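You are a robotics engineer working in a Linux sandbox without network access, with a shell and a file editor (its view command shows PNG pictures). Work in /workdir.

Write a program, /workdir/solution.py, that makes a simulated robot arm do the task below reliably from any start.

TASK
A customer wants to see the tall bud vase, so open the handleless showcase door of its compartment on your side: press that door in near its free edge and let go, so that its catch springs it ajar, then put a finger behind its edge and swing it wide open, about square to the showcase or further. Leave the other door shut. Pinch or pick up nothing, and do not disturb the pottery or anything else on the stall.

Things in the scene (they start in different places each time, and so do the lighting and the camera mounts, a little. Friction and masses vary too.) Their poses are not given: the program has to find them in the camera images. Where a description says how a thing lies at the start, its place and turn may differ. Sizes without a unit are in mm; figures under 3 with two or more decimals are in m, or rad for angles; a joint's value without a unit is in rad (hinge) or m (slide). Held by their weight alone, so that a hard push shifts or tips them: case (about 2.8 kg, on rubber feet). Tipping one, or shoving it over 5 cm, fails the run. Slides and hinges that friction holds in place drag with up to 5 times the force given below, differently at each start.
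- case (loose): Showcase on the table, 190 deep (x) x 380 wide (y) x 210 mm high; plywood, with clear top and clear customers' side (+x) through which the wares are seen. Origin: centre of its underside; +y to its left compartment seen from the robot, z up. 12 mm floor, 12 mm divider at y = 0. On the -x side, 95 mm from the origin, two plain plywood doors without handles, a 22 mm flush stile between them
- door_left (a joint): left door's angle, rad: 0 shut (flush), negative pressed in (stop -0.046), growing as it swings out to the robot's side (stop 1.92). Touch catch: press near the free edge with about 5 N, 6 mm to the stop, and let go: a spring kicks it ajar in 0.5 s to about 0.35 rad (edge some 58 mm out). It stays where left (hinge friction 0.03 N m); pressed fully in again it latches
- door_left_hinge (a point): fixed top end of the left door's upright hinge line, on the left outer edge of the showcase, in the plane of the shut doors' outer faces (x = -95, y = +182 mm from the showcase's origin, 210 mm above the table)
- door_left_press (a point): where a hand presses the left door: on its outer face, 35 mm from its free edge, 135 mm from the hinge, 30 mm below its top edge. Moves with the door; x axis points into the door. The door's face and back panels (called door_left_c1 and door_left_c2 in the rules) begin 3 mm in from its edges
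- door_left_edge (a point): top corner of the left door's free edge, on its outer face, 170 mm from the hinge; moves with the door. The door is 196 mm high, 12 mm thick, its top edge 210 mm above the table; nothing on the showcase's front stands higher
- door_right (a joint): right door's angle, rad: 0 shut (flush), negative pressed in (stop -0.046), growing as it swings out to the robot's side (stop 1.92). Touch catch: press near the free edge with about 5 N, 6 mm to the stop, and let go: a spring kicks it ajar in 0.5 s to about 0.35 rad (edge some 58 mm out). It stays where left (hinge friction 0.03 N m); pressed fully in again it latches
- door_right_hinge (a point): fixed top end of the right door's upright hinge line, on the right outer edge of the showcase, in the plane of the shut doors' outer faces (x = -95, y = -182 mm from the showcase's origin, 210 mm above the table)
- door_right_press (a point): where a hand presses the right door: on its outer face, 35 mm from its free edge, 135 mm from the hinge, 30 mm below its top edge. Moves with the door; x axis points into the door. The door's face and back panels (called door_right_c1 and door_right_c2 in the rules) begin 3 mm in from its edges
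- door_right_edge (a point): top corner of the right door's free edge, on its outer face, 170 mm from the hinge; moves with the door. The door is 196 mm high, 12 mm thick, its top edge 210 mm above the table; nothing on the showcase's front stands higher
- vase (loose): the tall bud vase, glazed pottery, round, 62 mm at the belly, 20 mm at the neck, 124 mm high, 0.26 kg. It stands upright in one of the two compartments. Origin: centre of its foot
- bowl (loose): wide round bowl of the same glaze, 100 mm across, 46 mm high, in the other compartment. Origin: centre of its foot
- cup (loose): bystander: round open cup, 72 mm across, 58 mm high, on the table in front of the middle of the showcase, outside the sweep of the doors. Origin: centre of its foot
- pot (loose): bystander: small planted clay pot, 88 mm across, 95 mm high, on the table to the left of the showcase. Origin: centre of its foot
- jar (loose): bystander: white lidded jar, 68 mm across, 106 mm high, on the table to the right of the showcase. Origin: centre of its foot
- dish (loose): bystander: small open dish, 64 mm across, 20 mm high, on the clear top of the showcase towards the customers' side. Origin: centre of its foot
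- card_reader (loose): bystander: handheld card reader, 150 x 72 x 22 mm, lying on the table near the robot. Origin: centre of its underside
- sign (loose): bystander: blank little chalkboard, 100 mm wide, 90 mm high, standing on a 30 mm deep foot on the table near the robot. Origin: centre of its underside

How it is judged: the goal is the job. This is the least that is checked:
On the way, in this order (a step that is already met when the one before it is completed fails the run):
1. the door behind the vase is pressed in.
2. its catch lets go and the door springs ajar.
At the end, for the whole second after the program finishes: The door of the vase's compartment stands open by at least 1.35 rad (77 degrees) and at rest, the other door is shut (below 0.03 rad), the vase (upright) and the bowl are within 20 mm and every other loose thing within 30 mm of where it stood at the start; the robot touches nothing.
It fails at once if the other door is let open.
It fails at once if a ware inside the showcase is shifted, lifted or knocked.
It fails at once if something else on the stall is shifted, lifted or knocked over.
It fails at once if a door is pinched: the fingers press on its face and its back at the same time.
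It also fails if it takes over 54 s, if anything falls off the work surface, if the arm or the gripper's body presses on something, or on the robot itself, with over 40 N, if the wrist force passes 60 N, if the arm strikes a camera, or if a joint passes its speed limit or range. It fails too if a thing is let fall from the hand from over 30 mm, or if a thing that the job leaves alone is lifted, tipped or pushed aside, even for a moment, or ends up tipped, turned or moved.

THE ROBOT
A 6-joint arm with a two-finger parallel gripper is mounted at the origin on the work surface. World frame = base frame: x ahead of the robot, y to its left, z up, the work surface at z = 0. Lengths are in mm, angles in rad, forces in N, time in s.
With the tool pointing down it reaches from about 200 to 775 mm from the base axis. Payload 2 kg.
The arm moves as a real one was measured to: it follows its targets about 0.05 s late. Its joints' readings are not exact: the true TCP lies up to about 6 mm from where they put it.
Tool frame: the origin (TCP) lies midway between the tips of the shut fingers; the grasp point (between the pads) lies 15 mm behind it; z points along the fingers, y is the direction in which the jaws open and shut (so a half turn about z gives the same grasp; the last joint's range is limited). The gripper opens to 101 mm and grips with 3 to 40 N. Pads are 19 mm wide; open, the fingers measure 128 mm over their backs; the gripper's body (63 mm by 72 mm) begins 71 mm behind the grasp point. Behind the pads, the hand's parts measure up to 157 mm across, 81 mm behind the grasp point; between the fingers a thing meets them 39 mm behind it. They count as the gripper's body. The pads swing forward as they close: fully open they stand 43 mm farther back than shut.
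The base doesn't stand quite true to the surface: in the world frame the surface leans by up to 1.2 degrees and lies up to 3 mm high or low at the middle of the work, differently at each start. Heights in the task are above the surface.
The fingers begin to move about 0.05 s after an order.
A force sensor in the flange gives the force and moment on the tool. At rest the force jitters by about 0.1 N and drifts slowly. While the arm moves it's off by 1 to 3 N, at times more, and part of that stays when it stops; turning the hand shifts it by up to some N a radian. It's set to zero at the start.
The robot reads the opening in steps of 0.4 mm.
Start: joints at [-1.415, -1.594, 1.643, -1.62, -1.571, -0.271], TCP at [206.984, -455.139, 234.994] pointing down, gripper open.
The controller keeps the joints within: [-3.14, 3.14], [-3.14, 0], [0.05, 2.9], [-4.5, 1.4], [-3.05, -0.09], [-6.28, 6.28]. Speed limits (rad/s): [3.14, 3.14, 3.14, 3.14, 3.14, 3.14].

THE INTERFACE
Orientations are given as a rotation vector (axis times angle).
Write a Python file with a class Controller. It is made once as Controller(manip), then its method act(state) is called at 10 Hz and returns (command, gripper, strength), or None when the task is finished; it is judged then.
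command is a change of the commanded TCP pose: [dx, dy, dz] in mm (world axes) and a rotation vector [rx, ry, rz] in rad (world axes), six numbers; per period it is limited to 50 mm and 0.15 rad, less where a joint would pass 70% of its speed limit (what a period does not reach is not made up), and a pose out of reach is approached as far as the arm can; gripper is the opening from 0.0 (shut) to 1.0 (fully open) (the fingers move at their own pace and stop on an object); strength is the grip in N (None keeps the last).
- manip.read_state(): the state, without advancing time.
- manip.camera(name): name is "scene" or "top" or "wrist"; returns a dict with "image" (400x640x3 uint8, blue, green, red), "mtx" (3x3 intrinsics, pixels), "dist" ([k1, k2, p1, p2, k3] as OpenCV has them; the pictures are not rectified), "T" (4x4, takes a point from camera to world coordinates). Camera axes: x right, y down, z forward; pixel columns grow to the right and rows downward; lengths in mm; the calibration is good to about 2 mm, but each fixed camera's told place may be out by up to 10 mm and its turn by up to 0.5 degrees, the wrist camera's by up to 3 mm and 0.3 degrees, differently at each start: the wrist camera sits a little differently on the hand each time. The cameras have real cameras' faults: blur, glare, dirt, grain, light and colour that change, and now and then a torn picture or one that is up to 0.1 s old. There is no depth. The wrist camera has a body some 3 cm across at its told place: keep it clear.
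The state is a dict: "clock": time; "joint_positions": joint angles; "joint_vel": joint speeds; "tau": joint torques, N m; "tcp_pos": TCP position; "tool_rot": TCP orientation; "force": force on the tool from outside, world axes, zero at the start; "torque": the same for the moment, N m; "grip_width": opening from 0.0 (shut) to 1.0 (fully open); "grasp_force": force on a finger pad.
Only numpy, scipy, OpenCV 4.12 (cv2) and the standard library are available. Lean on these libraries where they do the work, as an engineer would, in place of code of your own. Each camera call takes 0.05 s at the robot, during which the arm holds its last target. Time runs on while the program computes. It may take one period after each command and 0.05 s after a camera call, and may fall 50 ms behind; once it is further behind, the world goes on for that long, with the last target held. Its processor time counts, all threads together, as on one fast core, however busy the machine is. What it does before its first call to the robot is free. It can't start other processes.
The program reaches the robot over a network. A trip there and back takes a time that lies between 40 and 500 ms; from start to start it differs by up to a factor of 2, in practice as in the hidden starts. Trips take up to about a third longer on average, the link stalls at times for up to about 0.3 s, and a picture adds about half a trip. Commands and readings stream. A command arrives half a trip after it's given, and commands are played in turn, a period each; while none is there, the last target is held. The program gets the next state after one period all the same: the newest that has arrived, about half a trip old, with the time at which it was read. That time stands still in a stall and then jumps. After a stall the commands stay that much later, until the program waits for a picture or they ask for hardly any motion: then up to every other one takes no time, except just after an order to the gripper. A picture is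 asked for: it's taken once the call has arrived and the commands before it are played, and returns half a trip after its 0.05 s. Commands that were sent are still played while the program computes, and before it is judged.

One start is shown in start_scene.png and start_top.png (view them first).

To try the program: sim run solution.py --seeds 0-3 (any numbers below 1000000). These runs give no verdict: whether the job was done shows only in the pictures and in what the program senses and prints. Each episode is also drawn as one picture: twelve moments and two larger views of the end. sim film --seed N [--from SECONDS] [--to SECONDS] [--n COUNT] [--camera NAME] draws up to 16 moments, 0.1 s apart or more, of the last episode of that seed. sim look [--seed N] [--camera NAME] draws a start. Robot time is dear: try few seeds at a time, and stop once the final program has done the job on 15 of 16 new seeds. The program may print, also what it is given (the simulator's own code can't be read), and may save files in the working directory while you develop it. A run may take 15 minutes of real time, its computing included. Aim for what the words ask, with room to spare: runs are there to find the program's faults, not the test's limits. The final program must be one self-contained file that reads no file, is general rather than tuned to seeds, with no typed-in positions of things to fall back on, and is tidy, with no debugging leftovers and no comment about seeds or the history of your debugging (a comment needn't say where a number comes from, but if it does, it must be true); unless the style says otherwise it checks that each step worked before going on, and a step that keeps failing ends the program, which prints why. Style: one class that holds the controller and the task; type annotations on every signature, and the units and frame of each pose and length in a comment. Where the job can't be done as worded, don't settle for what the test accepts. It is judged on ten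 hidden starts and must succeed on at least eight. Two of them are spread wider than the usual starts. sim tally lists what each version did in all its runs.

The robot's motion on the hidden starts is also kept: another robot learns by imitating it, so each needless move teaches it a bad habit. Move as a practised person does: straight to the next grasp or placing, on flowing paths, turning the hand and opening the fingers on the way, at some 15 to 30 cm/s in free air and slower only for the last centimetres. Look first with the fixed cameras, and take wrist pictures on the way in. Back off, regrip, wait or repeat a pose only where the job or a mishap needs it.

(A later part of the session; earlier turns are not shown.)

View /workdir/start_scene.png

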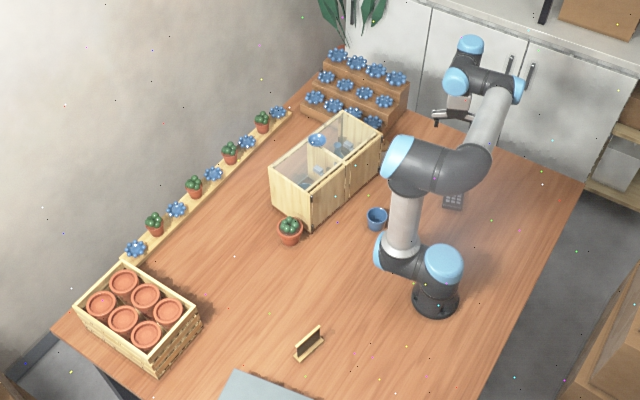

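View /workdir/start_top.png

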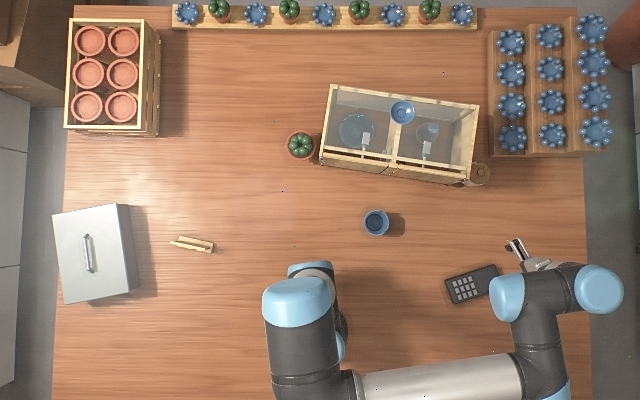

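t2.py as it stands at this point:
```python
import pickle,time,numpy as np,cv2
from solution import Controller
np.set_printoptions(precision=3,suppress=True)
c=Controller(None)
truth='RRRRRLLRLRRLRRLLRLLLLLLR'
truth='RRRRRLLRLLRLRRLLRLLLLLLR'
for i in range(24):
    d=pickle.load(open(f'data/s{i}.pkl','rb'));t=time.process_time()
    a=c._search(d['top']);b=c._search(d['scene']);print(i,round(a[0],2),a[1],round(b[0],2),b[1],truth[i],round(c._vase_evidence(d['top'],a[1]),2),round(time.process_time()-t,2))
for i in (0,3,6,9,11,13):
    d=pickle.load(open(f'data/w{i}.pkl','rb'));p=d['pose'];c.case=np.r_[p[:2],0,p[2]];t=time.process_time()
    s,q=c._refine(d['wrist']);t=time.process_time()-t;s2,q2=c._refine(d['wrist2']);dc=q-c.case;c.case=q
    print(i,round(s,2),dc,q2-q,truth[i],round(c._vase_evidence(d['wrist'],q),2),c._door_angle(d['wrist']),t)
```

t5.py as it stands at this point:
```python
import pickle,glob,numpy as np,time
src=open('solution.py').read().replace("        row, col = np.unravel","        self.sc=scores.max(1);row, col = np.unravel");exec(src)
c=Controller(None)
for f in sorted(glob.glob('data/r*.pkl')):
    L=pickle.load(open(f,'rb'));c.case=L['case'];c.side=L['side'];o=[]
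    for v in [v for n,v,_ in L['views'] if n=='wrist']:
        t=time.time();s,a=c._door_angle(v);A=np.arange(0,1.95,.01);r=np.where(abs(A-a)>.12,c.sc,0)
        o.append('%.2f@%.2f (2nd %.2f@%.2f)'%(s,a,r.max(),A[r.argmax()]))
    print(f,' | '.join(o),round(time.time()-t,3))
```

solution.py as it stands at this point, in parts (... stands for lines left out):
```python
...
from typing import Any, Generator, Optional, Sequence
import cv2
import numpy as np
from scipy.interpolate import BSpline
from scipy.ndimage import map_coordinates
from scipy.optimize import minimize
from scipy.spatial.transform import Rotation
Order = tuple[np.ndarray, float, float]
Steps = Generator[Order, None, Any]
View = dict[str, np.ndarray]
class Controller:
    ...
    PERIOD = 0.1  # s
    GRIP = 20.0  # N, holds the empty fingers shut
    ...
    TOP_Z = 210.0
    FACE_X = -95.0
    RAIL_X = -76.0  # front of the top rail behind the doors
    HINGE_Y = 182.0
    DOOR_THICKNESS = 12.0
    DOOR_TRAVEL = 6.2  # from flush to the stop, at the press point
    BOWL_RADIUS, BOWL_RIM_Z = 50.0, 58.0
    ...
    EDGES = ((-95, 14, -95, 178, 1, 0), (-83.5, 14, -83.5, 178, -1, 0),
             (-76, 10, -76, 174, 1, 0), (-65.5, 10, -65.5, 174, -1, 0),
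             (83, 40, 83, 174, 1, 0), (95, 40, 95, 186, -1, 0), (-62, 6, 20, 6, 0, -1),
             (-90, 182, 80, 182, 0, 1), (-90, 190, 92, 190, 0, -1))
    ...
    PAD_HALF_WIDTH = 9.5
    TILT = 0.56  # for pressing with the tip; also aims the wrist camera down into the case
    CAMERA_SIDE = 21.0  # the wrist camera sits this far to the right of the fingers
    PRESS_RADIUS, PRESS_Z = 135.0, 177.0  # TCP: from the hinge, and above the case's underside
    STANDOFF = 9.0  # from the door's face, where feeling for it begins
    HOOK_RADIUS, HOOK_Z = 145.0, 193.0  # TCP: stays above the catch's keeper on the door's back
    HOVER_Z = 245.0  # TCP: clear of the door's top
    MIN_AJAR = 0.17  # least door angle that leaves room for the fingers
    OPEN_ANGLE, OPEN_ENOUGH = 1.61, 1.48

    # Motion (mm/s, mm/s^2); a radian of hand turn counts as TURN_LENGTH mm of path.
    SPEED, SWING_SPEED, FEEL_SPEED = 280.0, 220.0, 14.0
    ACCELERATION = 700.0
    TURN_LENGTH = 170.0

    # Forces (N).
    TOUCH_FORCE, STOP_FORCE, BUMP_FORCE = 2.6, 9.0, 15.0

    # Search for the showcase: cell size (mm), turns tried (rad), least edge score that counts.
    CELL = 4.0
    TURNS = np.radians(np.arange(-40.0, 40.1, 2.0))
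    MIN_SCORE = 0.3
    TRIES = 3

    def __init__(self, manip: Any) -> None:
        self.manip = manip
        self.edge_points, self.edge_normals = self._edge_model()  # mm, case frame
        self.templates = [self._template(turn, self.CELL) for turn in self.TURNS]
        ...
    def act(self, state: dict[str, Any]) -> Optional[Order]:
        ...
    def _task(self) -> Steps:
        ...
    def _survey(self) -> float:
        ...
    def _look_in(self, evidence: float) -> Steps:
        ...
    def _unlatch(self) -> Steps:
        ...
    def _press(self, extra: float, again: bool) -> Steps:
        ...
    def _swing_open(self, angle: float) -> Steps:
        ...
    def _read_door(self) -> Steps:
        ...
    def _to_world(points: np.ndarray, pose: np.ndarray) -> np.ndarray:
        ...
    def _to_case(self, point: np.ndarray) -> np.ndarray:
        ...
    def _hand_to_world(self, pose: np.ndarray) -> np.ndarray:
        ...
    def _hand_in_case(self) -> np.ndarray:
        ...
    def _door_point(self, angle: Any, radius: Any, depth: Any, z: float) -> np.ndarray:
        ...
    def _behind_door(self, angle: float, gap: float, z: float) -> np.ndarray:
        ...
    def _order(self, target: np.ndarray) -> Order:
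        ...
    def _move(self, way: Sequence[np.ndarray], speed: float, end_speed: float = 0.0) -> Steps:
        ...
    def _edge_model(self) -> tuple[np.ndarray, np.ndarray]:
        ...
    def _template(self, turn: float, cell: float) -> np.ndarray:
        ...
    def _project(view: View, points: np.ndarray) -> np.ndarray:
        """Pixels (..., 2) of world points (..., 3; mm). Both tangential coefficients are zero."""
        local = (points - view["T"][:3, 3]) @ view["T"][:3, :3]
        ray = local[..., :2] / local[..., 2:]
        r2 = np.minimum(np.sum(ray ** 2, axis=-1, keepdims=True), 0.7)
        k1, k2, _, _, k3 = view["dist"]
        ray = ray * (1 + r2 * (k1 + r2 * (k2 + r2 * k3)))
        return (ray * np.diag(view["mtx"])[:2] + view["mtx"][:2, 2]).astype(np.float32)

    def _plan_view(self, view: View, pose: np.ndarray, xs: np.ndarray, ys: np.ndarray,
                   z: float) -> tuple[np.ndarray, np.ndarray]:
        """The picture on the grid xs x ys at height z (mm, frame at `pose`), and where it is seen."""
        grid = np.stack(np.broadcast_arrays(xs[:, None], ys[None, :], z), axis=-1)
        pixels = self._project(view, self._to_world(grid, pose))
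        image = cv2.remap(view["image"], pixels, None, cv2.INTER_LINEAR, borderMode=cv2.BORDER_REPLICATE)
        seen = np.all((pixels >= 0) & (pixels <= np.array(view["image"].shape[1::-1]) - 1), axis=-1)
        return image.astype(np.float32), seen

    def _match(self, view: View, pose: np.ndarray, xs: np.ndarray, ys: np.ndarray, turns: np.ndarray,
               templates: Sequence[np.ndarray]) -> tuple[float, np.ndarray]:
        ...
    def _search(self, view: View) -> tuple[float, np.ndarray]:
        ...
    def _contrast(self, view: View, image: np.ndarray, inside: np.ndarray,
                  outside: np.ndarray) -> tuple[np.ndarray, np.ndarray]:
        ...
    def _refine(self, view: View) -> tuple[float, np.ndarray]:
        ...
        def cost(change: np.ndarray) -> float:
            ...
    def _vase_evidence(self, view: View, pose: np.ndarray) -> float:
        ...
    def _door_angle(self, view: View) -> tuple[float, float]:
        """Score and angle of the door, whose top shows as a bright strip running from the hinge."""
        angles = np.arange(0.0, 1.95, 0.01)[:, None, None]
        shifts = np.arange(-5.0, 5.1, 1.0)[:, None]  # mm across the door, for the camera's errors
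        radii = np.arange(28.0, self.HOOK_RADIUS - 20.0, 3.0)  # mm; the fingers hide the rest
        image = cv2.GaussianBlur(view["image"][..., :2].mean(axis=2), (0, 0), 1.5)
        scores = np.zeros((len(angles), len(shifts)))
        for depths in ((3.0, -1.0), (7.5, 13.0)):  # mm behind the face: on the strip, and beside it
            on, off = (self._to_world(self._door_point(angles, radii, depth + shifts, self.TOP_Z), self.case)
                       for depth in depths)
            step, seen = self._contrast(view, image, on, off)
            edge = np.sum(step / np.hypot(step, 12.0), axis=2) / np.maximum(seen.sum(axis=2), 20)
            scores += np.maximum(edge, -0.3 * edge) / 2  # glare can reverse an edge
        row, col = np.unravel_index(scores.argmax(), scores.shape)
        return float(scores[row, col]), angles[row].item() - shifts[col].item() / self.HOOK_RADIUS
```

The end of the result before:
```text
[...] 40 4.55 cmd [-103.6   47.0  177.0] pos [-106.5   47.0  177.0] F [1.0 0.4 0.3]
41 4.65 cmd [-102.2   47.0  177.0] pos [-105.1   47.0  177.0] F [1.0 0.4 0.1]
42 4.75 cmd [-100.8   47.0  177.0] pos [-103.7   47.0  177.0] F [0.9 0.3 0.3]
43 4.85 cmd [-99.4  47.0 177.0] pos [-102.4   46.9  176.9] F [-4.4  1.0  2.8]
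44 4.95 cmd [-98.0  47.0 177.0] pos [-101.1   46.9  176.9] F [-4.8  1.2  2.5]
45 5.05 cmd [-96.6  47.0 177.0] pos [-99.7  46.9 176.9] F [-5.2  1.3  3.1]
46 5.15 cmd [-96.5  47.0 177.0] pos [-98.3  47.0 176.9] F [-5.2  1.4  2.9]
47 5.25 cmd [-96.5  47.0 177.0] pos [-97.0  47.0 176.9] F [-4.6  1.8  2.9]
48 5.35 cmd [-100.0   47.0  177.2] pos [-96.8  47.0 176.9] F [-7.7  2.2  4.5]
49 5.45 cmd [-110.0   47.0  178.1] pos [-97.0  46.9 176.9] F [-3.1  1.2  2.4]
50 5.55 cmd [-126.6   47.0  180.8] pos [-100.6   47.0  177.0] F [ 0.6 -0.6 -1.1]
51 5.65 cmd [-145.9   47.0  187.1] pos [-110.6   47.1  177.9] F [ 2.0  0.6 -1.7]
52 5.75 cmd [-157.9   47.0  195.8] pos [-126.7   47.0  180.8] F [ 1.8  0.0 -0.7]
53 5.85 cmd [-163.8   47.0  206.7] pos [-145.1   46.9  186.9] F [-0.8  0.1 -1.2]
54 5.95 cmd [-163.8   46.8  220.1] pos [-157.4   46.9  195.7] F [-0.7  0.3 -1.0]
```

```bash
cd /workdir; python3 - <<'E'
import cv2,numpy as np,time
P=np.random.rand(70000,3)+1;t=time.time();cv2.projectPoints(P,np.zeros(3),np.zeros(3),np.eye(3),np.zeros(5));print(time.time()-t)
s=open('solution.py').read()
def rep(a,b):
    global s
    assert s.count(a)==1,a
    s=s.replace(a,b)
rep('''(..., 3; mm). Both tangential coefficients are zero."""''','''(..., 3; mm); cv2.projectPoints is too slow for so many."""''')
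rep('''        r2 = np.minimum(np.sum(ray ** 2, axis=-1, keepdims=True), 0.7)
        k1, k2, _, _, k3 = view["dist"]
        ray = ray * (1 + r2 * (k1 + r2 * (k2 + r2 * k3)))
''','''        r2 = np.sum(ray ** 2, axis=-1, keepdims=True)
        k1, k2, p1, p2, k3 = view["dist"]
        skew = np.array([p2, p1])
        ray = ray * (1 + r2 * (k1 + r2 * (k2 + r2 * k3)) + 2 * (ray @ skew)[..., None]) + r2 * skew
''')
rep("    # Forces (N).","    # Forces (N): the door is touched, it is hard at its stop, the hand has hit something.")
rep("MIN_SCORE = 0.3","MIN_SCORE = 0.35")
open('solution.py','w').write(s)
E
python3 t5.py | cut -c1-120
cat solution.py devtail.py > probe.py; cat >> probe.py <<'E'
    def _press(s,extra,again):
        yield from super()._press(extra if again else -4.,again)
    def _swing_open(s,a):
        s.OPEN_ANGLE=1.1
        return (yield from super()._swing_open(a))
    def _read_door(s):
        a=yield from super()._read_door()
        s.OPEN_ANGLE=1.61
        return a
E
for s in 9 1; do sim run probe.py --seeds $s; rm data/g_*; done
```

```text
0.03568148612976074
data/r0.pkl 0.85@0.00 (2nd 0.19@0.21) | 0.97@0.37 (2nd 0.40@0.25) | 0.86@1.67 (2nd 0.29@0.96) 0.07
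data/r11.pkl 0.96@0.01 (2nd 0.24@0.49) | 0.90@0.37 (2nd 0.32@0.49) | 0.88@1.66 (2nd 0.39@1.79) 0.068
data/r13.pkl 0.99@0.01 (2nd 0.25@0.25) | 0.99@0.33 (2nd 0.35@0.21) | 0.98@1.65 (2nd 0.40@1.52) 0.068
data/r14.pkl 0.99@0.00 (2nd 0.29@0.16) | 0.83@0.35 (2nd 0.46@0.13) | 0.88@1.64 (2nd 0.65@1.76) 0.067
data/r18.pkl 0.95@0.00 (2nd 0.27@0.35) | 0.91@0.32 (2nd 0.41@0.45) | 0.81@1.66 (2nd 0.39@1.79) 0.061
data/r22.pkl 1.00@0.00 (2nd 0.25@0.13) | 0.90@0.37 (2nd 0.52@0.02) | 0.89@1.65 (2nd 0.62@1.78) 0.067
data/r23.pkl 1.00@0.00 (2nd 0.37@0.98) | 0.96@0.33 (2nd 0.47@0.14) | 0.98@1.66 (2nd 0.30@1.54) 0.066
data/r3.pkl 0.99@0.00 (2nd 0.26@0.13) | 0.78@0.39 (2nd 0.48@0.26) | 0.94@1.65 (2nd 0.45@1.23) 0.071
data/r6.pkl 0.95@0.00 (2nd 0.35@0.40) | 0.90@0.36 (2nd 0.47@0.48) | 0.84@1.65 (2nd 0.71@1.77) 0.063
data/r9.pkl 0.97@0.01 (2nd 0.36@0.17) | 0.91@0.32 (2nd 0.60@0.44) 0.064
seed 9: ran (17.94 s, 0.23 s of it while the program computed)
  peaks (forces smoothed over 0.04 s; joint_speed as a share of its limit): {'wrist_N': 8.34, 'joint_speed': 0.46}
  printed:
    evid 0.64
    refine 0.85 [ 6.2331e+02 -1.4500e+01 -5.6800e+00  1.5000e-01] [-0.69 -4.5  -5.68  0.01]
    evid 0.47
    door [0.977 0.007] t 6.7167
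    door [0.908 0.318] t 11.0833
    door [0.896 1.098] t 13.7583
    door [0.901 1.604] t 16.425
    The left door stands open at 1.60 rad.
seed 9 drawn, picture: /workdir/pics/film_46_9.png
1 run
seed 1: ran (18.01 s, 0.1 s of it while the program computed)
  peaks (forces smoothed over 0.04 s; joint_speed as a share of its limit): {'wrist_N': 15.33, 'joint_speed': 0.47}
  printed:
    evid -0.42
    refine 0.8 [ 6.7097e+02  4.1700e+01 -7.6600e+00  2.3000e-01] [  4.97 -10.3   -7.66   0.02]
    evid -0.71
    door [0.991 0.003] t 6.7417
    door [0.995 0.353] t 11.1917
    door [0.987 1.124] t 13.7583
    door [0.975 1.624] t 16.5167
    The right door stands open at 1.62 rad.
seed 1 drawn, picture: /workdir/pics/film_47_1.png
1 run
```

```bash
cd /workdir; python3 - <<'E'
s=open('solution.py').read()
a=s.index('        """Pixels (..., 2)');b=s.index("    def _plan_view")
s=s[:a]+'''        """Pixels (..., 2) of world points (..., 3; mm)."""
        local = (points.reshape(-1, 3) - view["T"][:3, 3]) @ view["T"][:3, :3]
        pixels, _ = cv2.projectPoints(local, np.zeros(3), np.zeros(3), view["mtx"], view["dist"])
        return pixels.reshape(*points.shape[:-1], 2).astype(np.float32)

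'''+s[b:]
s=s.replace("np.arange(0.0, 1.95, 0.01)","np.arange(0.0, 1.95, 0.02)").replace("self.HOOK_RADIUS - 20.0, 3.0)","self.HOOK_RADIUS - 20.0, 5.0)")
open('solution.py','w').write(s)
E
sed -i 's/1.95,.01/1.95,.02/' t5.py; python3 t5.py; python3 t2.py | tail -9; sim run solution.py --seeds 100-107; sim run solution.py --seeds 108-115
```

```text
data/r0.pkl 0.85@-0.01 (2nd 0.18@0.22) | 0.97@0.37 (2nd 0.37@0.14) | 0.85@1.67 (2nd 0.29@0.98) 0.052
data/r11.pkl 0.96@0.01 (2nd 0.26@0.48) | 0.76@0.37 (2nd 0.24@0.50) | 0.79@1.67 (2nd 0.27@1.06) 0.069
data/r13.pkl 0.99@0.01 (2nd 0.25@0.24) | 0.99@0.33 (2nd 0.30@0.20) | 0.98@1.65 (2nd 0.42@1.52) 0.068
data/r14.pkl 0.99@0.00 (2nd 0.29@0.16) | 0.69@0.35 (2nd 0.31@0.14) | 0.81@1.64 (2nd 0.43@1.78) 0.063
data/r18.pkl 0.94@0.00 (2nd 0.24@0.36) | 0.75@0.35 (2nd 0.14@0.22) | 0.73@1.65 (2nd 0.43@1.78) 0.048
data/r22.pkl 1.00@0.00 (2nd 0.29@0.60) | 0.73@0.37 (2nd 0.41@0.18) | 0.81@1.65 (2nd 0.57@1.78) 0.061
data/r23.pkl 1.00@0.00 (2nd 0.37@0.98) | 0.96@0.33 (2nd 0.49@0.12) | 0.98@1.66 (2nd 0.30@1.54) 0.048
data/r3.pkl 0.99@0.00 (2nd 0.26@0.16) | 0.78@0.39 (2nd 0.49@0.26) | 0.95@1.65 (2nd 0.45@1.22) 0.054
data/r6.pkl 0.94@-0.01 (2nd 0.34@0.40) | 0.75@0.35 (2nd 0.41@0.48) | 0.77@1.65 (2nd 0.61@1.78) 0.048
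data/r9.pkl 0.97@0.01 (2nd 0.37@0.18) | 0.75@0.35 (2nd 0.27@0.22) 0.051
21 0.85 [628.    132.      0.     -0.209] 0.91 [624.    124.      0.     -0.209] L 0.6 0.47
22 0.91 [556.    44.     0.     0.07] 0.86 [536.    60.     0.     0.07] L 0.42 0.43
23 0.93 [596.    136.      0.     -0.209] 0.87 [584.    144.      0.     -0.209] R -0.59 0.48
0 0.72 [ 5.897  2.287 -2.307  0.036] [-0.124 -0.318  0.041 -0.001] R -0.7 (0.8096266745456698, 0.0) 0.14110519900000007
3 0.91 [-2.67   6.899 -1.977 -0.002] [-0.192 -0.003  0.772  0.   ] R -0.71 (0.9945729158378771, 0.006896551724137931) 0.10963836999999899
6 0.72 [-5.095  1.868 -3.38  -0.001] [ 0.085  0.093 -0.29  -0.   ] L 0.77 (0.9335600900163686, -0.006896551724137931) 0.08723316000000025
9 0.84 [ 0.137 -5.91  -6.102  0.021] [0.015 0.051 0.098 0.001] L 0.51 (0.965045726358092, 0.0) 0.11171794900000087
11 0.85 [ 11.529   0.928 -11.16    0.011] [-0.006 -0.16   0.068 -0.   ] L 0.59 (0.9695432365154506, 0.0) 0.13238130699999928
13 0.88 [-4.177  2.74  -5.438  0.022] [-0.039 -0.044 -0.046  0.   ] R -0.71 (0.9869306411181593, 0.0) 0.13759339599999976
seed 100: ran (11.87 s, 0.23 s of it while the program computed)
  peaks (forces smoothed over 0.04 s; joint_speed as a share of its limit): {'wrist_N': 7.62, 'joint_speed': 0.49}
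  printed:
    The left door stands open at 1.69 rad.
seed 101: ran (11.87 s, 0.35 s of it while the program computed)
  peaks (forces smoothed over 0.04 s; joint_speed as a share of its limit): {'wrist_N': 6.46, 'joint_speed': 0.41}
  printed:
    The right door stands open at 1.64 rad.
seed 102: ran (11.54 s, 0.31 s of it while the program computed)
  peaks (forces smoothed over 0.04 s; joint_speed as a share of its limit): {'wrist_N': 12.18, 'joint_speed': 0.43}
  printed:
    The right door stands open at 1.61 rad.
seed 103: ran (11.82 s, 0.31 s of it while the program computed)
  peaks (forces smoothed over 0.04 s; joint_speed as a share of its limit): {'wrist_N': 9.46, 'joint_speed': 0.43}
  printed:
    The left door stands open at 1.63 rad.
seed 104: ran (12.29 s, 0.26 s of it while the program computed)
  peaks (forces smoothed over 0.04 s; joint_speed as a share of its limit): {'wrist_N': 8.02, 'joint_speed': 0.5}
  printed:
    The left door stands open at 1.67 rad.
seed 105: ran (11.79 s, 0.23 s of it while the program computed)
  peaks (forces smoothed over 0.04 s; joint_speed as a share of its limit): {'wrist_N': 10.8, 'joint_speed': 0.44}
  printed:
    The right door stands open at 1.61 rad.
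seed 106: ran (12.03 s, 0.23 s of it while the program computed)
  peaks (forces smoothed over 0.04 s; joint_speed as a share of its limit): {'wrist_N': 7.61, 'joint_speed': 0.49}
  printed:
    The left door stands open at 1.60 rad.
seed 107: ran (11.27 s, 0.26 s of it while the program computed)
  peaks (forces smoothed over 0.04 s; joint_speed as a share of its limit): {'wrist_N': 9.22, 'joint_speed': 0.41}
  printed:
    The right door stands open at 1.63 rad.
seed 100 drawn, picture: /workdir/pics/film_55_100.png
seed 101 drawn, picture: /workdir/pics/film_55_101.png
seed 102 drawn, picture: /workdir/pics/film_55_102.png
seed 103 drawn, picture: /workdir/pics/film_55_103.png
seed 104 drawn, picture: /workdir/pics/film_55_104.png
seed 105 drawn, picture: /workdir/pics/film_55_105.png
seed 106 drawn, picture: /workdir/pics/film_55_106.png
seed 107 drawn, picture: /workdir/pics/film_55_107.png
8 run
seed 108: ran (11.87 s, 0.17 s of it while the program computed)
  peaks (forces smoothed over 0.04 s; joint_speed as a share of its limit): {'wrist_N': 7.23, 'joint_speed': 0.48}
  printed:
    The right door stands open at 1.63 rad.
seed 109: ran (11.89 s, 0.22 s of it while the program computed)
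  peaks (forces smoothed over 0.04 s; joint_speed as a share of its limit): {'wrist_N': 6.85, 'joint_speed': 0.44}
  printed:
    The left door stands open at 1.59 rad.
seed 110: ran (12.57 s, 0.23 s of it while the program computed)
  peaks (forces smoothed over 0.04 s; joint_speed as a share of its limit): {'wrist_N': 6.93, 'joint_speed': 0.49}
  printed:
    The left door stands open at 1.61 rad.
seed 111: ran (11.64 s, 0.22 s of it while the program computed)
  peaks (forces smoothed over 0.04 s; joint_speed as a share of its limit): {'wrist_N': 6.85, 'joint_speed': 0.43}
  printed:
    The left door stands open at 1.65 rad.
seed 112: ran (12.63 s, 0.32 s of it while the program computed)
  peaks (forces smoothed over 0.04 s; joint_speed as a share of its limit): {'wrist_N': 11.39, 'joint_speed': 0.46}
  printed:
    The left door stands open at 1.61 rad.
seed 113: ran (11.13 s, 0.25 s of it while the program computed)
  peaks (forces smoothed over 0.04 s; joint_speed as a share of its limit): {'wrist_N': 13.26, 'joint_speed': 0.39}
  printed:
    The right door stands open at 1.59 rad.
seed 114: ran (11.78 s, 0.28 s of it while the program computed)
  peaks (forces smoothed over 0.04 s; joint_speed as a share of its limit): {'wrist_N': 13.56, 'joint_speed': 0.43}
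  printed:
    The left door stands open at 1.60 rad.
seed 115: ran (11.88 s, 0.3 s of it while the program computed)
  peaks (forces smoothed over 0.04 s; joint_speed as a share of its limit): {'wrist_N': 6.73, 'joint_speed': 0.48}
  printed:
    The right door stands open at 1.61 rad.
seed 108 drawn, picture: /workdir/pics/film_63_108.png
seed 109 drawn, picture: /workdir/pics/film_63_109.png
seed 110 drawn, picture: /workdir/pics/film_63_110.png
seed 111 drawn, picture: /workdir/pics/film_63_111.png
seed 112 drawn, picture: /workdir/pics/film_63_112.png
seed 113 drawn, picture: /workdir/pics/film_63_113.png
seed 114 drawn, picture: /workdir/pics/film_63_114.png
seed 115 drawn, picture: /workdir/pics/film_63_115.png
8 run
```

```bash
cd /workdir; python3 - <<'E'
import cv2,numpy as np,glob
ims=[]
for s in range(100,116):
    im=cv2.imread(glob.glob(f'pics/film_*_{s}.png')[0])[675:,600:][60:310,130:450]
    im=cv2.resize(im,None,fx=1.5,fy=1.5,interpolation=cv2.INTER_CUBIC);cv2.putText(im,str(s),(5,25),0,.8,(0,255,255),2);ims.append(im)
cv2.imwrite('m.png',np.vstack([np.hstack(ims[i*4:i*4+4]) for i in range(4)]))
E
sim tally; sim film --seed 114 --from 4.5 --to 10.5 --n 16
```

View /workdir/m.png

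```text
version 1, grab.py: 26 runs, on seeds 0-23; peak wrist force 0 N, highest fall 0 mm, largest shift of a thing to be left alone 0 mm
version 2, look.py: 6 runs, on seeds 0,3,6,9,11,13; peak wrist force 3 N, highest fall 0 mm, largest shift of a thing to be left alone 0 mm
version 3, dev.py: 2 runs, on seeds 3,6; peak wrist force 9 N, highest fall 0 mm, largest shift of a thing to be left alone 0 mm
version 4, probe.py: 3 runs, on seeds 3,9,11; peak wrist force 18 N, highest fall 0 mm, largest shift of a thing to be left alone 0 mm
version 5, dev.py: 8 runs, on seeds 0,9,11,13-14,18,22-23; peak wrist force 65 N, highest fall 0 mm, largest shift of a thing to be left alone 0 mm
version 6, probe.py: 2 runs, on seeds 1,9; peak wrist force 15 N, highest fall 0 mm, largest shift of a thing to be left alone 0 mm
version 7, solution.py as it stands: 16 runs, on seeds 100-115; peak wrist force 14 N, highest fall 0 mm, largest shift of a thing to be left alone 0 mm
picture: /workdir/pics/part_0_114.png
```

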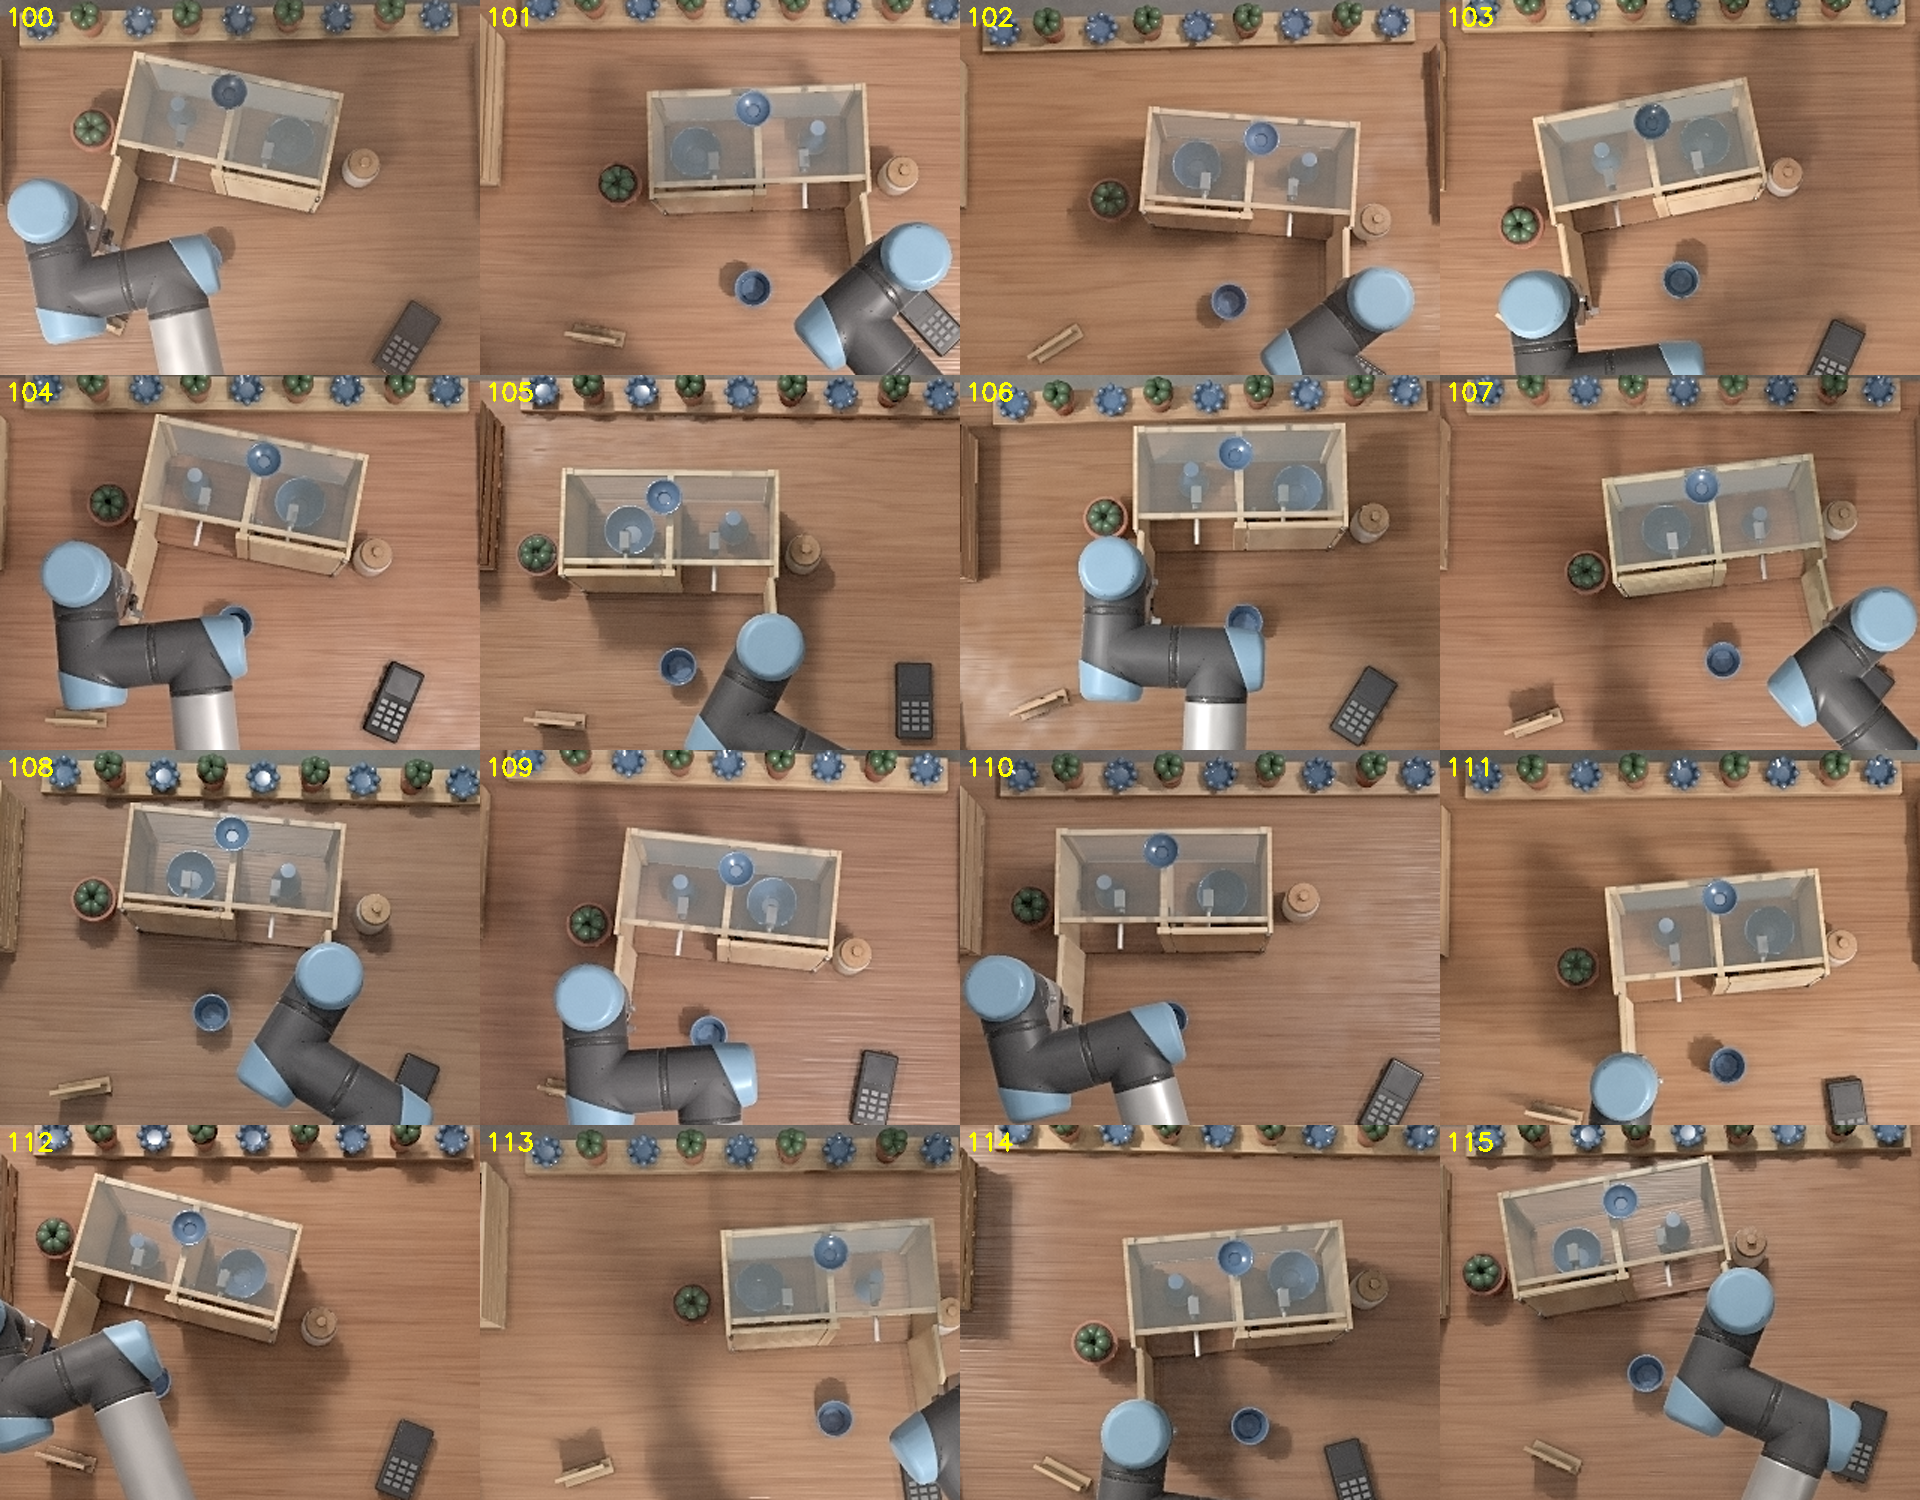

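View /workdir/pics/part_0_114.png

```bash
cd /workdir; python3 - <<'E'
import pickle,glob,numpy as np
np.set_printoptions(precision=2,suppress=True)
for f in sorted(glob.glob('data/r*.pkl')):
    L=pickle.load(open(f,'rb'));q=np.array([s['joint_positions'] for s,_ in L['st']]);print(f,L['case'][[0,1,3]],q.min(0),q.max(0))
E
sed -n 1,215p solution.py
```

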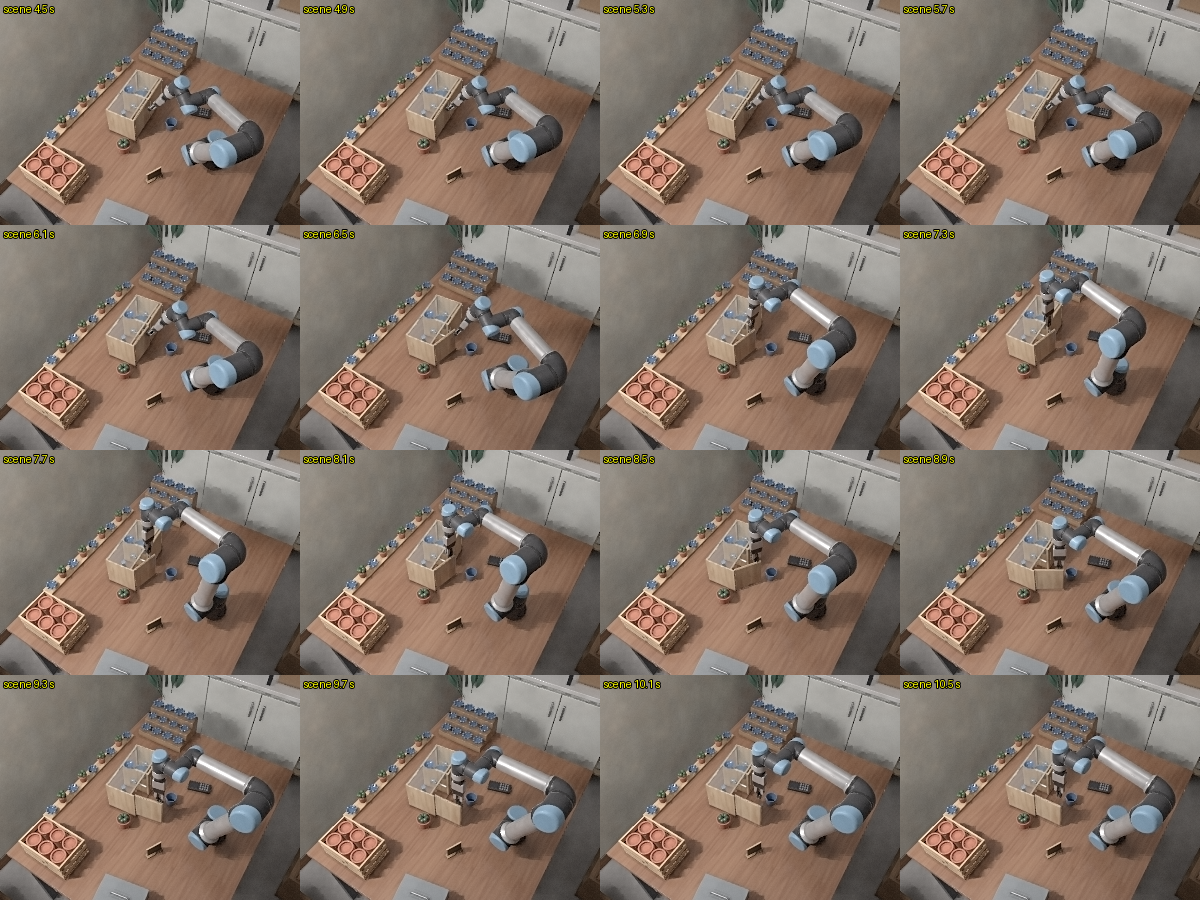

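```text
data/r0.pkl [639.2  -21.04  -0.23] [-1.42 -2.07  1.58 -2.58 -1.57 -2.11] [-0.32 -1.54  2.31 -1.52 -1.45 -0.11]
data/r11.pkl [617.83  -2.96  -0.23] [-1.42 -2.11  1.6  -2.61 -1.72 -0.29] [ 0.19 -1.54  2.28 -1.58 -1.52  2.05]
data/r13.pkl [684.52 127.93  -0.11] [-1.42 -2.03  1.43 -2.62 -1.65 -1.89] [ 0.01 -1.39  2.19 -1.55 -1.52  0.13]
data/r14.pkl [ 615.76 -101.9     0.19] [-1.42 -2.13  1.62 -2.34 -1.57 -0.89] [-0.34 -1.57  2.3  -1.48 -1.12  1.1 ]
data/r18.pkl [550.16 -27.01  -0.2 ] [-1.42 -2.23  1.64 -2.5  -1.64 -0.34] [ 0.15 -1.59  2.41 -1.51 -1.49  1.99]
data/r22.pkl [558.62  52.12   0.09] [-1.42 -2.32  1.64 -2.48 -1.58 -0.49] [ 0.21 -1.59  2.44 -1.5  -1.4   1.75]
data/r23.pkl [591.32 146.18  -0.18] [-1.42 -2.2   1.64 -2.55 -1.75 -1.82] [ 0.13 -1.59  2.32 -1.45 -1.51  0.29]
data/r3.pkl [634.12  12.5    0.05] [-1.42 -2.05  1.57 -2.51 -1.57 -2.4 ] [-0.31 -1.52  2.3  -1.55 -1.26 -0.27]
data/r6.pkl [618.02  38.83  -0.05] [-1.42 -2.13  1.6  -2.6  -1.62 -0.33] [ 0.21 -1.56  2.32 -1.55 -1.5   1.9 ]
data/r9.pkl [623.31 -14.5    0.15] [-1.42 -2.14  1.62 -2.48 -1.57 -0.6 ] [-0.26 -1.58  2.34 -1.61 -1.23 -0.06]
"""Open the touch-catch door of the showcase compartment that holds the bud vase.

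Lengths are in mm, angles in rad, forces in N, times in s. Frames:
  world  the robot's base frame.
  case   origin at the centre of the showcase's underside, x away from the robot, y left, z up.
         The case pose is [x, y, z, yaw] in the world.
  hand   a hand pose is [x, y, z, yaw, tilt]: the TCP, the heading of the tool's x axis, and the
         forward tilt of the fingers from straight down; in the world or the case frame, as noted.
"""
from typing import Any, Generator, Optional, Sequence

import cv2
import numpy as np
from scipy.interpolate import BSpline
from scipy.ndimage import map_coordinates
from scipy.optimize import minimize
from scipy.spatial.transform import Rotation

Order = tuple[np.ndarray, float, float]
Steps = Generator[Order, None, Any]
View = dict[str, np.ndarray]


class Controller:
    """Finds the showcase, presses the vase's door, hooks it with shut fingers and swings it open."""

    PERIOD = 0.1  # s
    GRIP = 20.0  # N, holds the empty fingers shut

    # Showcase (mm, case frame).
    TOP_Z = 210.0
    FACE_X = -95.0
    RAIL_X = -76.0  # front of the top rail behind the doors
    HINGE_Y = 182.0
    DOOR_THICKNESS = 12.0
    DOOR_TRAVEL = 6.2  # from flush to the stop, at the press point
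    BOWL_RADIUS, BOWL_RIM_Z = 50.0, 58.0
    # Edges of the bright frame in the top plane: (x0, y0, x1, y1, nx, ny), n towards the wood.
    # They are those of the left half; the right half is their mirror image.
    EDGES = ((-95, 14, -95, 178, 1, 0), (-83.5, 14, -83.5, 178, -1, 0),
             (-76, 10, -76, 174, 1, 0), (-65.5, 10, -65.5, 174, -1, 0),
             (83, 40, 83, 174, 1, 0), (95, 40, 95, 186, -1, 0), (-62, 6, 20, 6, 0, -1),
             (-90, 182, 80, 182, 0, 1), (-90, 190, 92, 190, 0, -1))

    # Hand (mm, rad).
    PAD_HALF_WIDTH = 9.5
    TILT = 0.56  # for pressing with the tip; also aims the wrist camera down into the case
    CAMERA_SIDE = 21.0  # the wrist camera sits this far to the right of the fingers
    PRESS_RADIUS, PRESS_Z = 135.0, 177.0  # TCP: from the hinge, and above the case's underside
    STANDOFF = 9.0  # from the door's face, where feeling for it begins
    HOOK_RADIUS, HOOK_Z = 145.0, 193.0  # TCP: stays above the catch's keeper on the door's back
    HOVER_Z = 245.0  # TCP: clear of the door's top
    MIN_AJAR = 0.17  # least door angle that leaves room for the fingers
    OPEN_ANGLE, OPEN_ENOUGH = 1.61, 1.48

    # Motion (mm/s, mm/s^2); a radian of hand turn counts as TURN_LENGTH mm of path.
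    SPEED, SWING_SPEED, FEEL_SPEED = 280.0, 220.0, 14.0
    ACCELERATION = 700.0
    TURN_LENGTH = 170.0

    # Forces (N): the door is touched, it is hard at its stop, the hand has hit something.
    TOUCH_FORCE, STOP_FORCE, BUMP_FORCE = 2.6, 9.0, 15.0

    # Search for the showcase: cell size (mm), turns tried (rad), least edge score that counts.
    CELL = 4.0
    TURNS = np.radians(np.arange(-40.0, 40.1, 2.0))
    MIN_SCORE = 0.35
    TRIES = 3

    def __init__(self, manip: Any) -> None:
        self.manip = manip
        self.edge_points, self.edge_normals = self._edge_model()  # mm, case frame
        self.templates = [self._template(turn, self.CELL) for turn in self.TURNS]
        self.state: dict[str, Any] = {}
        self.hand = np.zeros(5)  # commanded hand pose, world
        self.case = np.zeros(4)  # case pose, world
        self.side = 1.0  # the vase's compartment: +1 left, -1 right
        self.steps = self._task()

    def act(self, state: dict[str, Any]) -> Optional[Order]:
        self.state = state
        try:
            return next(self.steps, None)
        except RuntimeError as error:
            print(f"Stopped: {error}")
            return None

    # ------------------------------------------------------------------ task

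    def _task(self) -> Steps:
        heading = Rotation.from_rotvec(self.state["tool_rot"]).apply([1.0, 0.0, 0.0])
        self.hand = np.r_[self.state["tcp_pos"], np.arctan2(heading[1], heading[0]), 0.0]
        evidence = self._survey()
        yield from self._look_in(evidence)
        angle = yield from self._unlatch()
        angle = yield from self._swing_open(angle)
        print(f"The {'left' if self.side > 0 else 'right'} door stands open at {angle:.2f} rad.")

    def _survey(self) -> float:
        """Place the case with the fixed cameras; return their evidence for the vase's side."""
        for _ in range(self.TRIES):
            top, scene = self.manip.camera("top"), self.manip.camera("scene")
            (top_score, top_pose), (scene_score, scene_pose) = self._search(top), self._search(scene)
            if max(top_score, scene_score) < self.MIN_SCORE:
                continue
            if np.linalg.norm(top_pose[:2] - scene_pose[:2]) < 50.0:
                self.case = (top_pose + scene_pose) / 2
            elif top_score > scene_score:
                self.case = top_pose
            else:
                self.case = scene_pose
            return self._vase_evidence(top, top_pose if top_score > self.MIN_SCORE else self.case)
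        raise RuntimeError("the fixed cameras do not show the showcase")

    def _look_in(self, evidence: float) -> Steps:
        """On the way to the door, settle the case pose and the vase's side with the wrist camera."""
        look = np.array([self.FACE_X - 42.0, np.copysign(55.0, evidence) + self.CAMERA_SIDE,
                         self.TOP_Z + 120.0, 0.0, self.TILT])  # hand pose, case frame
        rise = (self._hand_in_case() + look) / 2
        rise[2] = look[2]
        yield from self._move([rise, look], self.SPEED)
        yield self._order(self.hand)
        for _ in range(self.TRIES):
            view = self.manip.camera("wrist")
            score, pose = self._refine(view)
            if score < self.MIN_SCORE:
                continue
            self.case = pose
            evidence += 2.0 * self._vase_evidence(view, pose)
            if abs(evidence) > 0.4:
                self.side = float(np.sign(evidence))
                return
        raise RuntimeError("the wrist camera does not make out the showcase and the vase")

    def _unlatch(self) -> Steps:
        """Press the door and let go until it stands ajar; return its angle."""
        for attempt in range(self.TRIES):
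            yield from self._press(extra=0.3 + 0.8 * attempt, again=attempt > 0)
            back = self._hand_in_case() + [-68.0, 0.0, 4.0, 0.0, 0.0]
            hover = self._behind_door(0.35, 12.0, self.HOVER_Z)
            over = np.r_[back[:2], self.HOVER_Z, (back[3:] + hover[3:]) / 2]
            yield from self._move([back, over, hover], self.SPEED)
            angle = yield from self._read_door()
            if angle >= self.MIN_AJAR:
                return angle
        raise RuntimeError("the catch does not let the door spring ajar")

    def _press(self, extra: float, again: bool) -> Steps:
        """Feel for the door's face and push it to its stop, plus `extra` mm for the give."""
        touch_x = self.FACE_X - self.PAD_HALF_WIDTH * np.cos(self.TILT)  # TCP at contact, case frame
        y = self.side * (self.HINGE_Y - self.PRESS_RADIUS)
        pose = np.array([touch_x - self.STANDOFF, y, self.PRESS_Z, 0.0, self.TILT])
        if again:  # from just above the door: come down beyond where it could stand ajar
            way = [pose + [-70.0, 0.0, rise, 0.0, 0.0] for rise in (self.HOVER_Z - self.PRESS_Z, 0.0)]
        else:
            way = [pose + [-28.0, 0.0, 0.0, 0.0, 0.0]]
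        yield from self._move([*way, pose], self.SPEED, end_speed=self.FEEL_SPEED)

        inward = np.array([np.cos(self.case[3]), np.sin(self.case[3]), 0.0])
        free_x = pose[0] - 2.0  # deepest TCP x read while clear of the door
        idle: list[float] = []  # what the sensor showed while clear of it
        goal: Optional[float] = None  # TCP x with the door at its stop
        for _ in range(80):
            x, _, z = self._to_case(self.state["tcp_pos"])
            push = -float(self.state["force"] @ inward)
            if z < self.PRESS_Z + 3.0:
                load = push - np.median(idle[-5:]) if len(idle) >= 2 else 0.0
                if load < self.TOUCH_FORCE:
                    idle.append(push)
                    free_x, goal = max(free_x, x), None
                elif goal is None:
                    slack = min(0.7, (x - free_x) / 2)
                    goal = np.clip(touch_x, free_x + slack, x - slack) + self.DOOR_TRAVEL + extra
                if goal is not None and (x > goal - 0.3 or load > self.STOP_FORCE):
                    return
            if free_x > touch_x + 10.0:
                break
            # Readings come late: never get further ahead of them than the door can give.
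            limit = max(free_x + self.DOOR_TRAVEL, pose[0]) if goal is None else goal
            pose[0] = min(pose[0] + self.FEEL_SPEED * self.PERIOD, limit)
            yield self._order(self._hand_to_world(pose))
        raise RuntimeError("the fingers do not feel the door where it was seen")

    def _swing_open(self, angle: float) -> Steps:
        """Drop the fingers behind the door's edge and lead it round its hinge; return its angle."""
        for _ in range(self.TRIES):
            room = self.HOOK_RADIUS * np.sin(min(angle, 1.0)) + self.RAIL_X - self.FACE_X
            gap = min(12.0, (room - self.DOOR_THICKNESS - 2 * self.PAD_HALF_WIDTH) / 2)
            way = [self._behind_door(angle, gap, z) for z in (self.HOVER_Z - 15.0, self.HOOK_Z + 8.0)]
            first = angle - gap / self.HOOK_RADIUS / 2
            way += [self._behind_door(a, 0.0, self.HOOK_Z) for a in np.linspace(first, self.OPEN_ANGLE, 12)]
            yield from self._move(way, self.SWING_SPEED)
            yield from self._move([self._behind_door(self.OPEN_ANGLE, 8.0, self.HOOK_Z + 8.0),
                                   self._behind_door(self.OPEN_ANGLE, 12.0, self.HOVER_Z + 15.0)], self.SPEED)
            angle = yield from self._read_door()
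            if angle >= self.OPEN_ENOUGH:
                return angle
            if angle < self.MIN_AJAR:
                break
            yield from self._move([self._behind_door(angle, 12.0, self.HOVER_Z)], self.SPEED)
        raise RuntimeError(f"the door stands at only {angle:.2f} rad")

    def _read_door(self) -> Steps:
        """Return the door's angle as the wrist camera sees it."""
        yield self._order(self.hand)
        for _ in range(self.TRIES):
            score, angle = self._door_angle(self.manip.camera("wrist"))
            if score > self.MIN_SCORE:
                return angle
        raise RuntimeError("the wrist camera does not make out the door")

    # -------------------------------------------------------------- geometry

    @staticmethod
    def _to_world(points: np.ndarray, pose: np.ndarray) -> np.ndarray:
```

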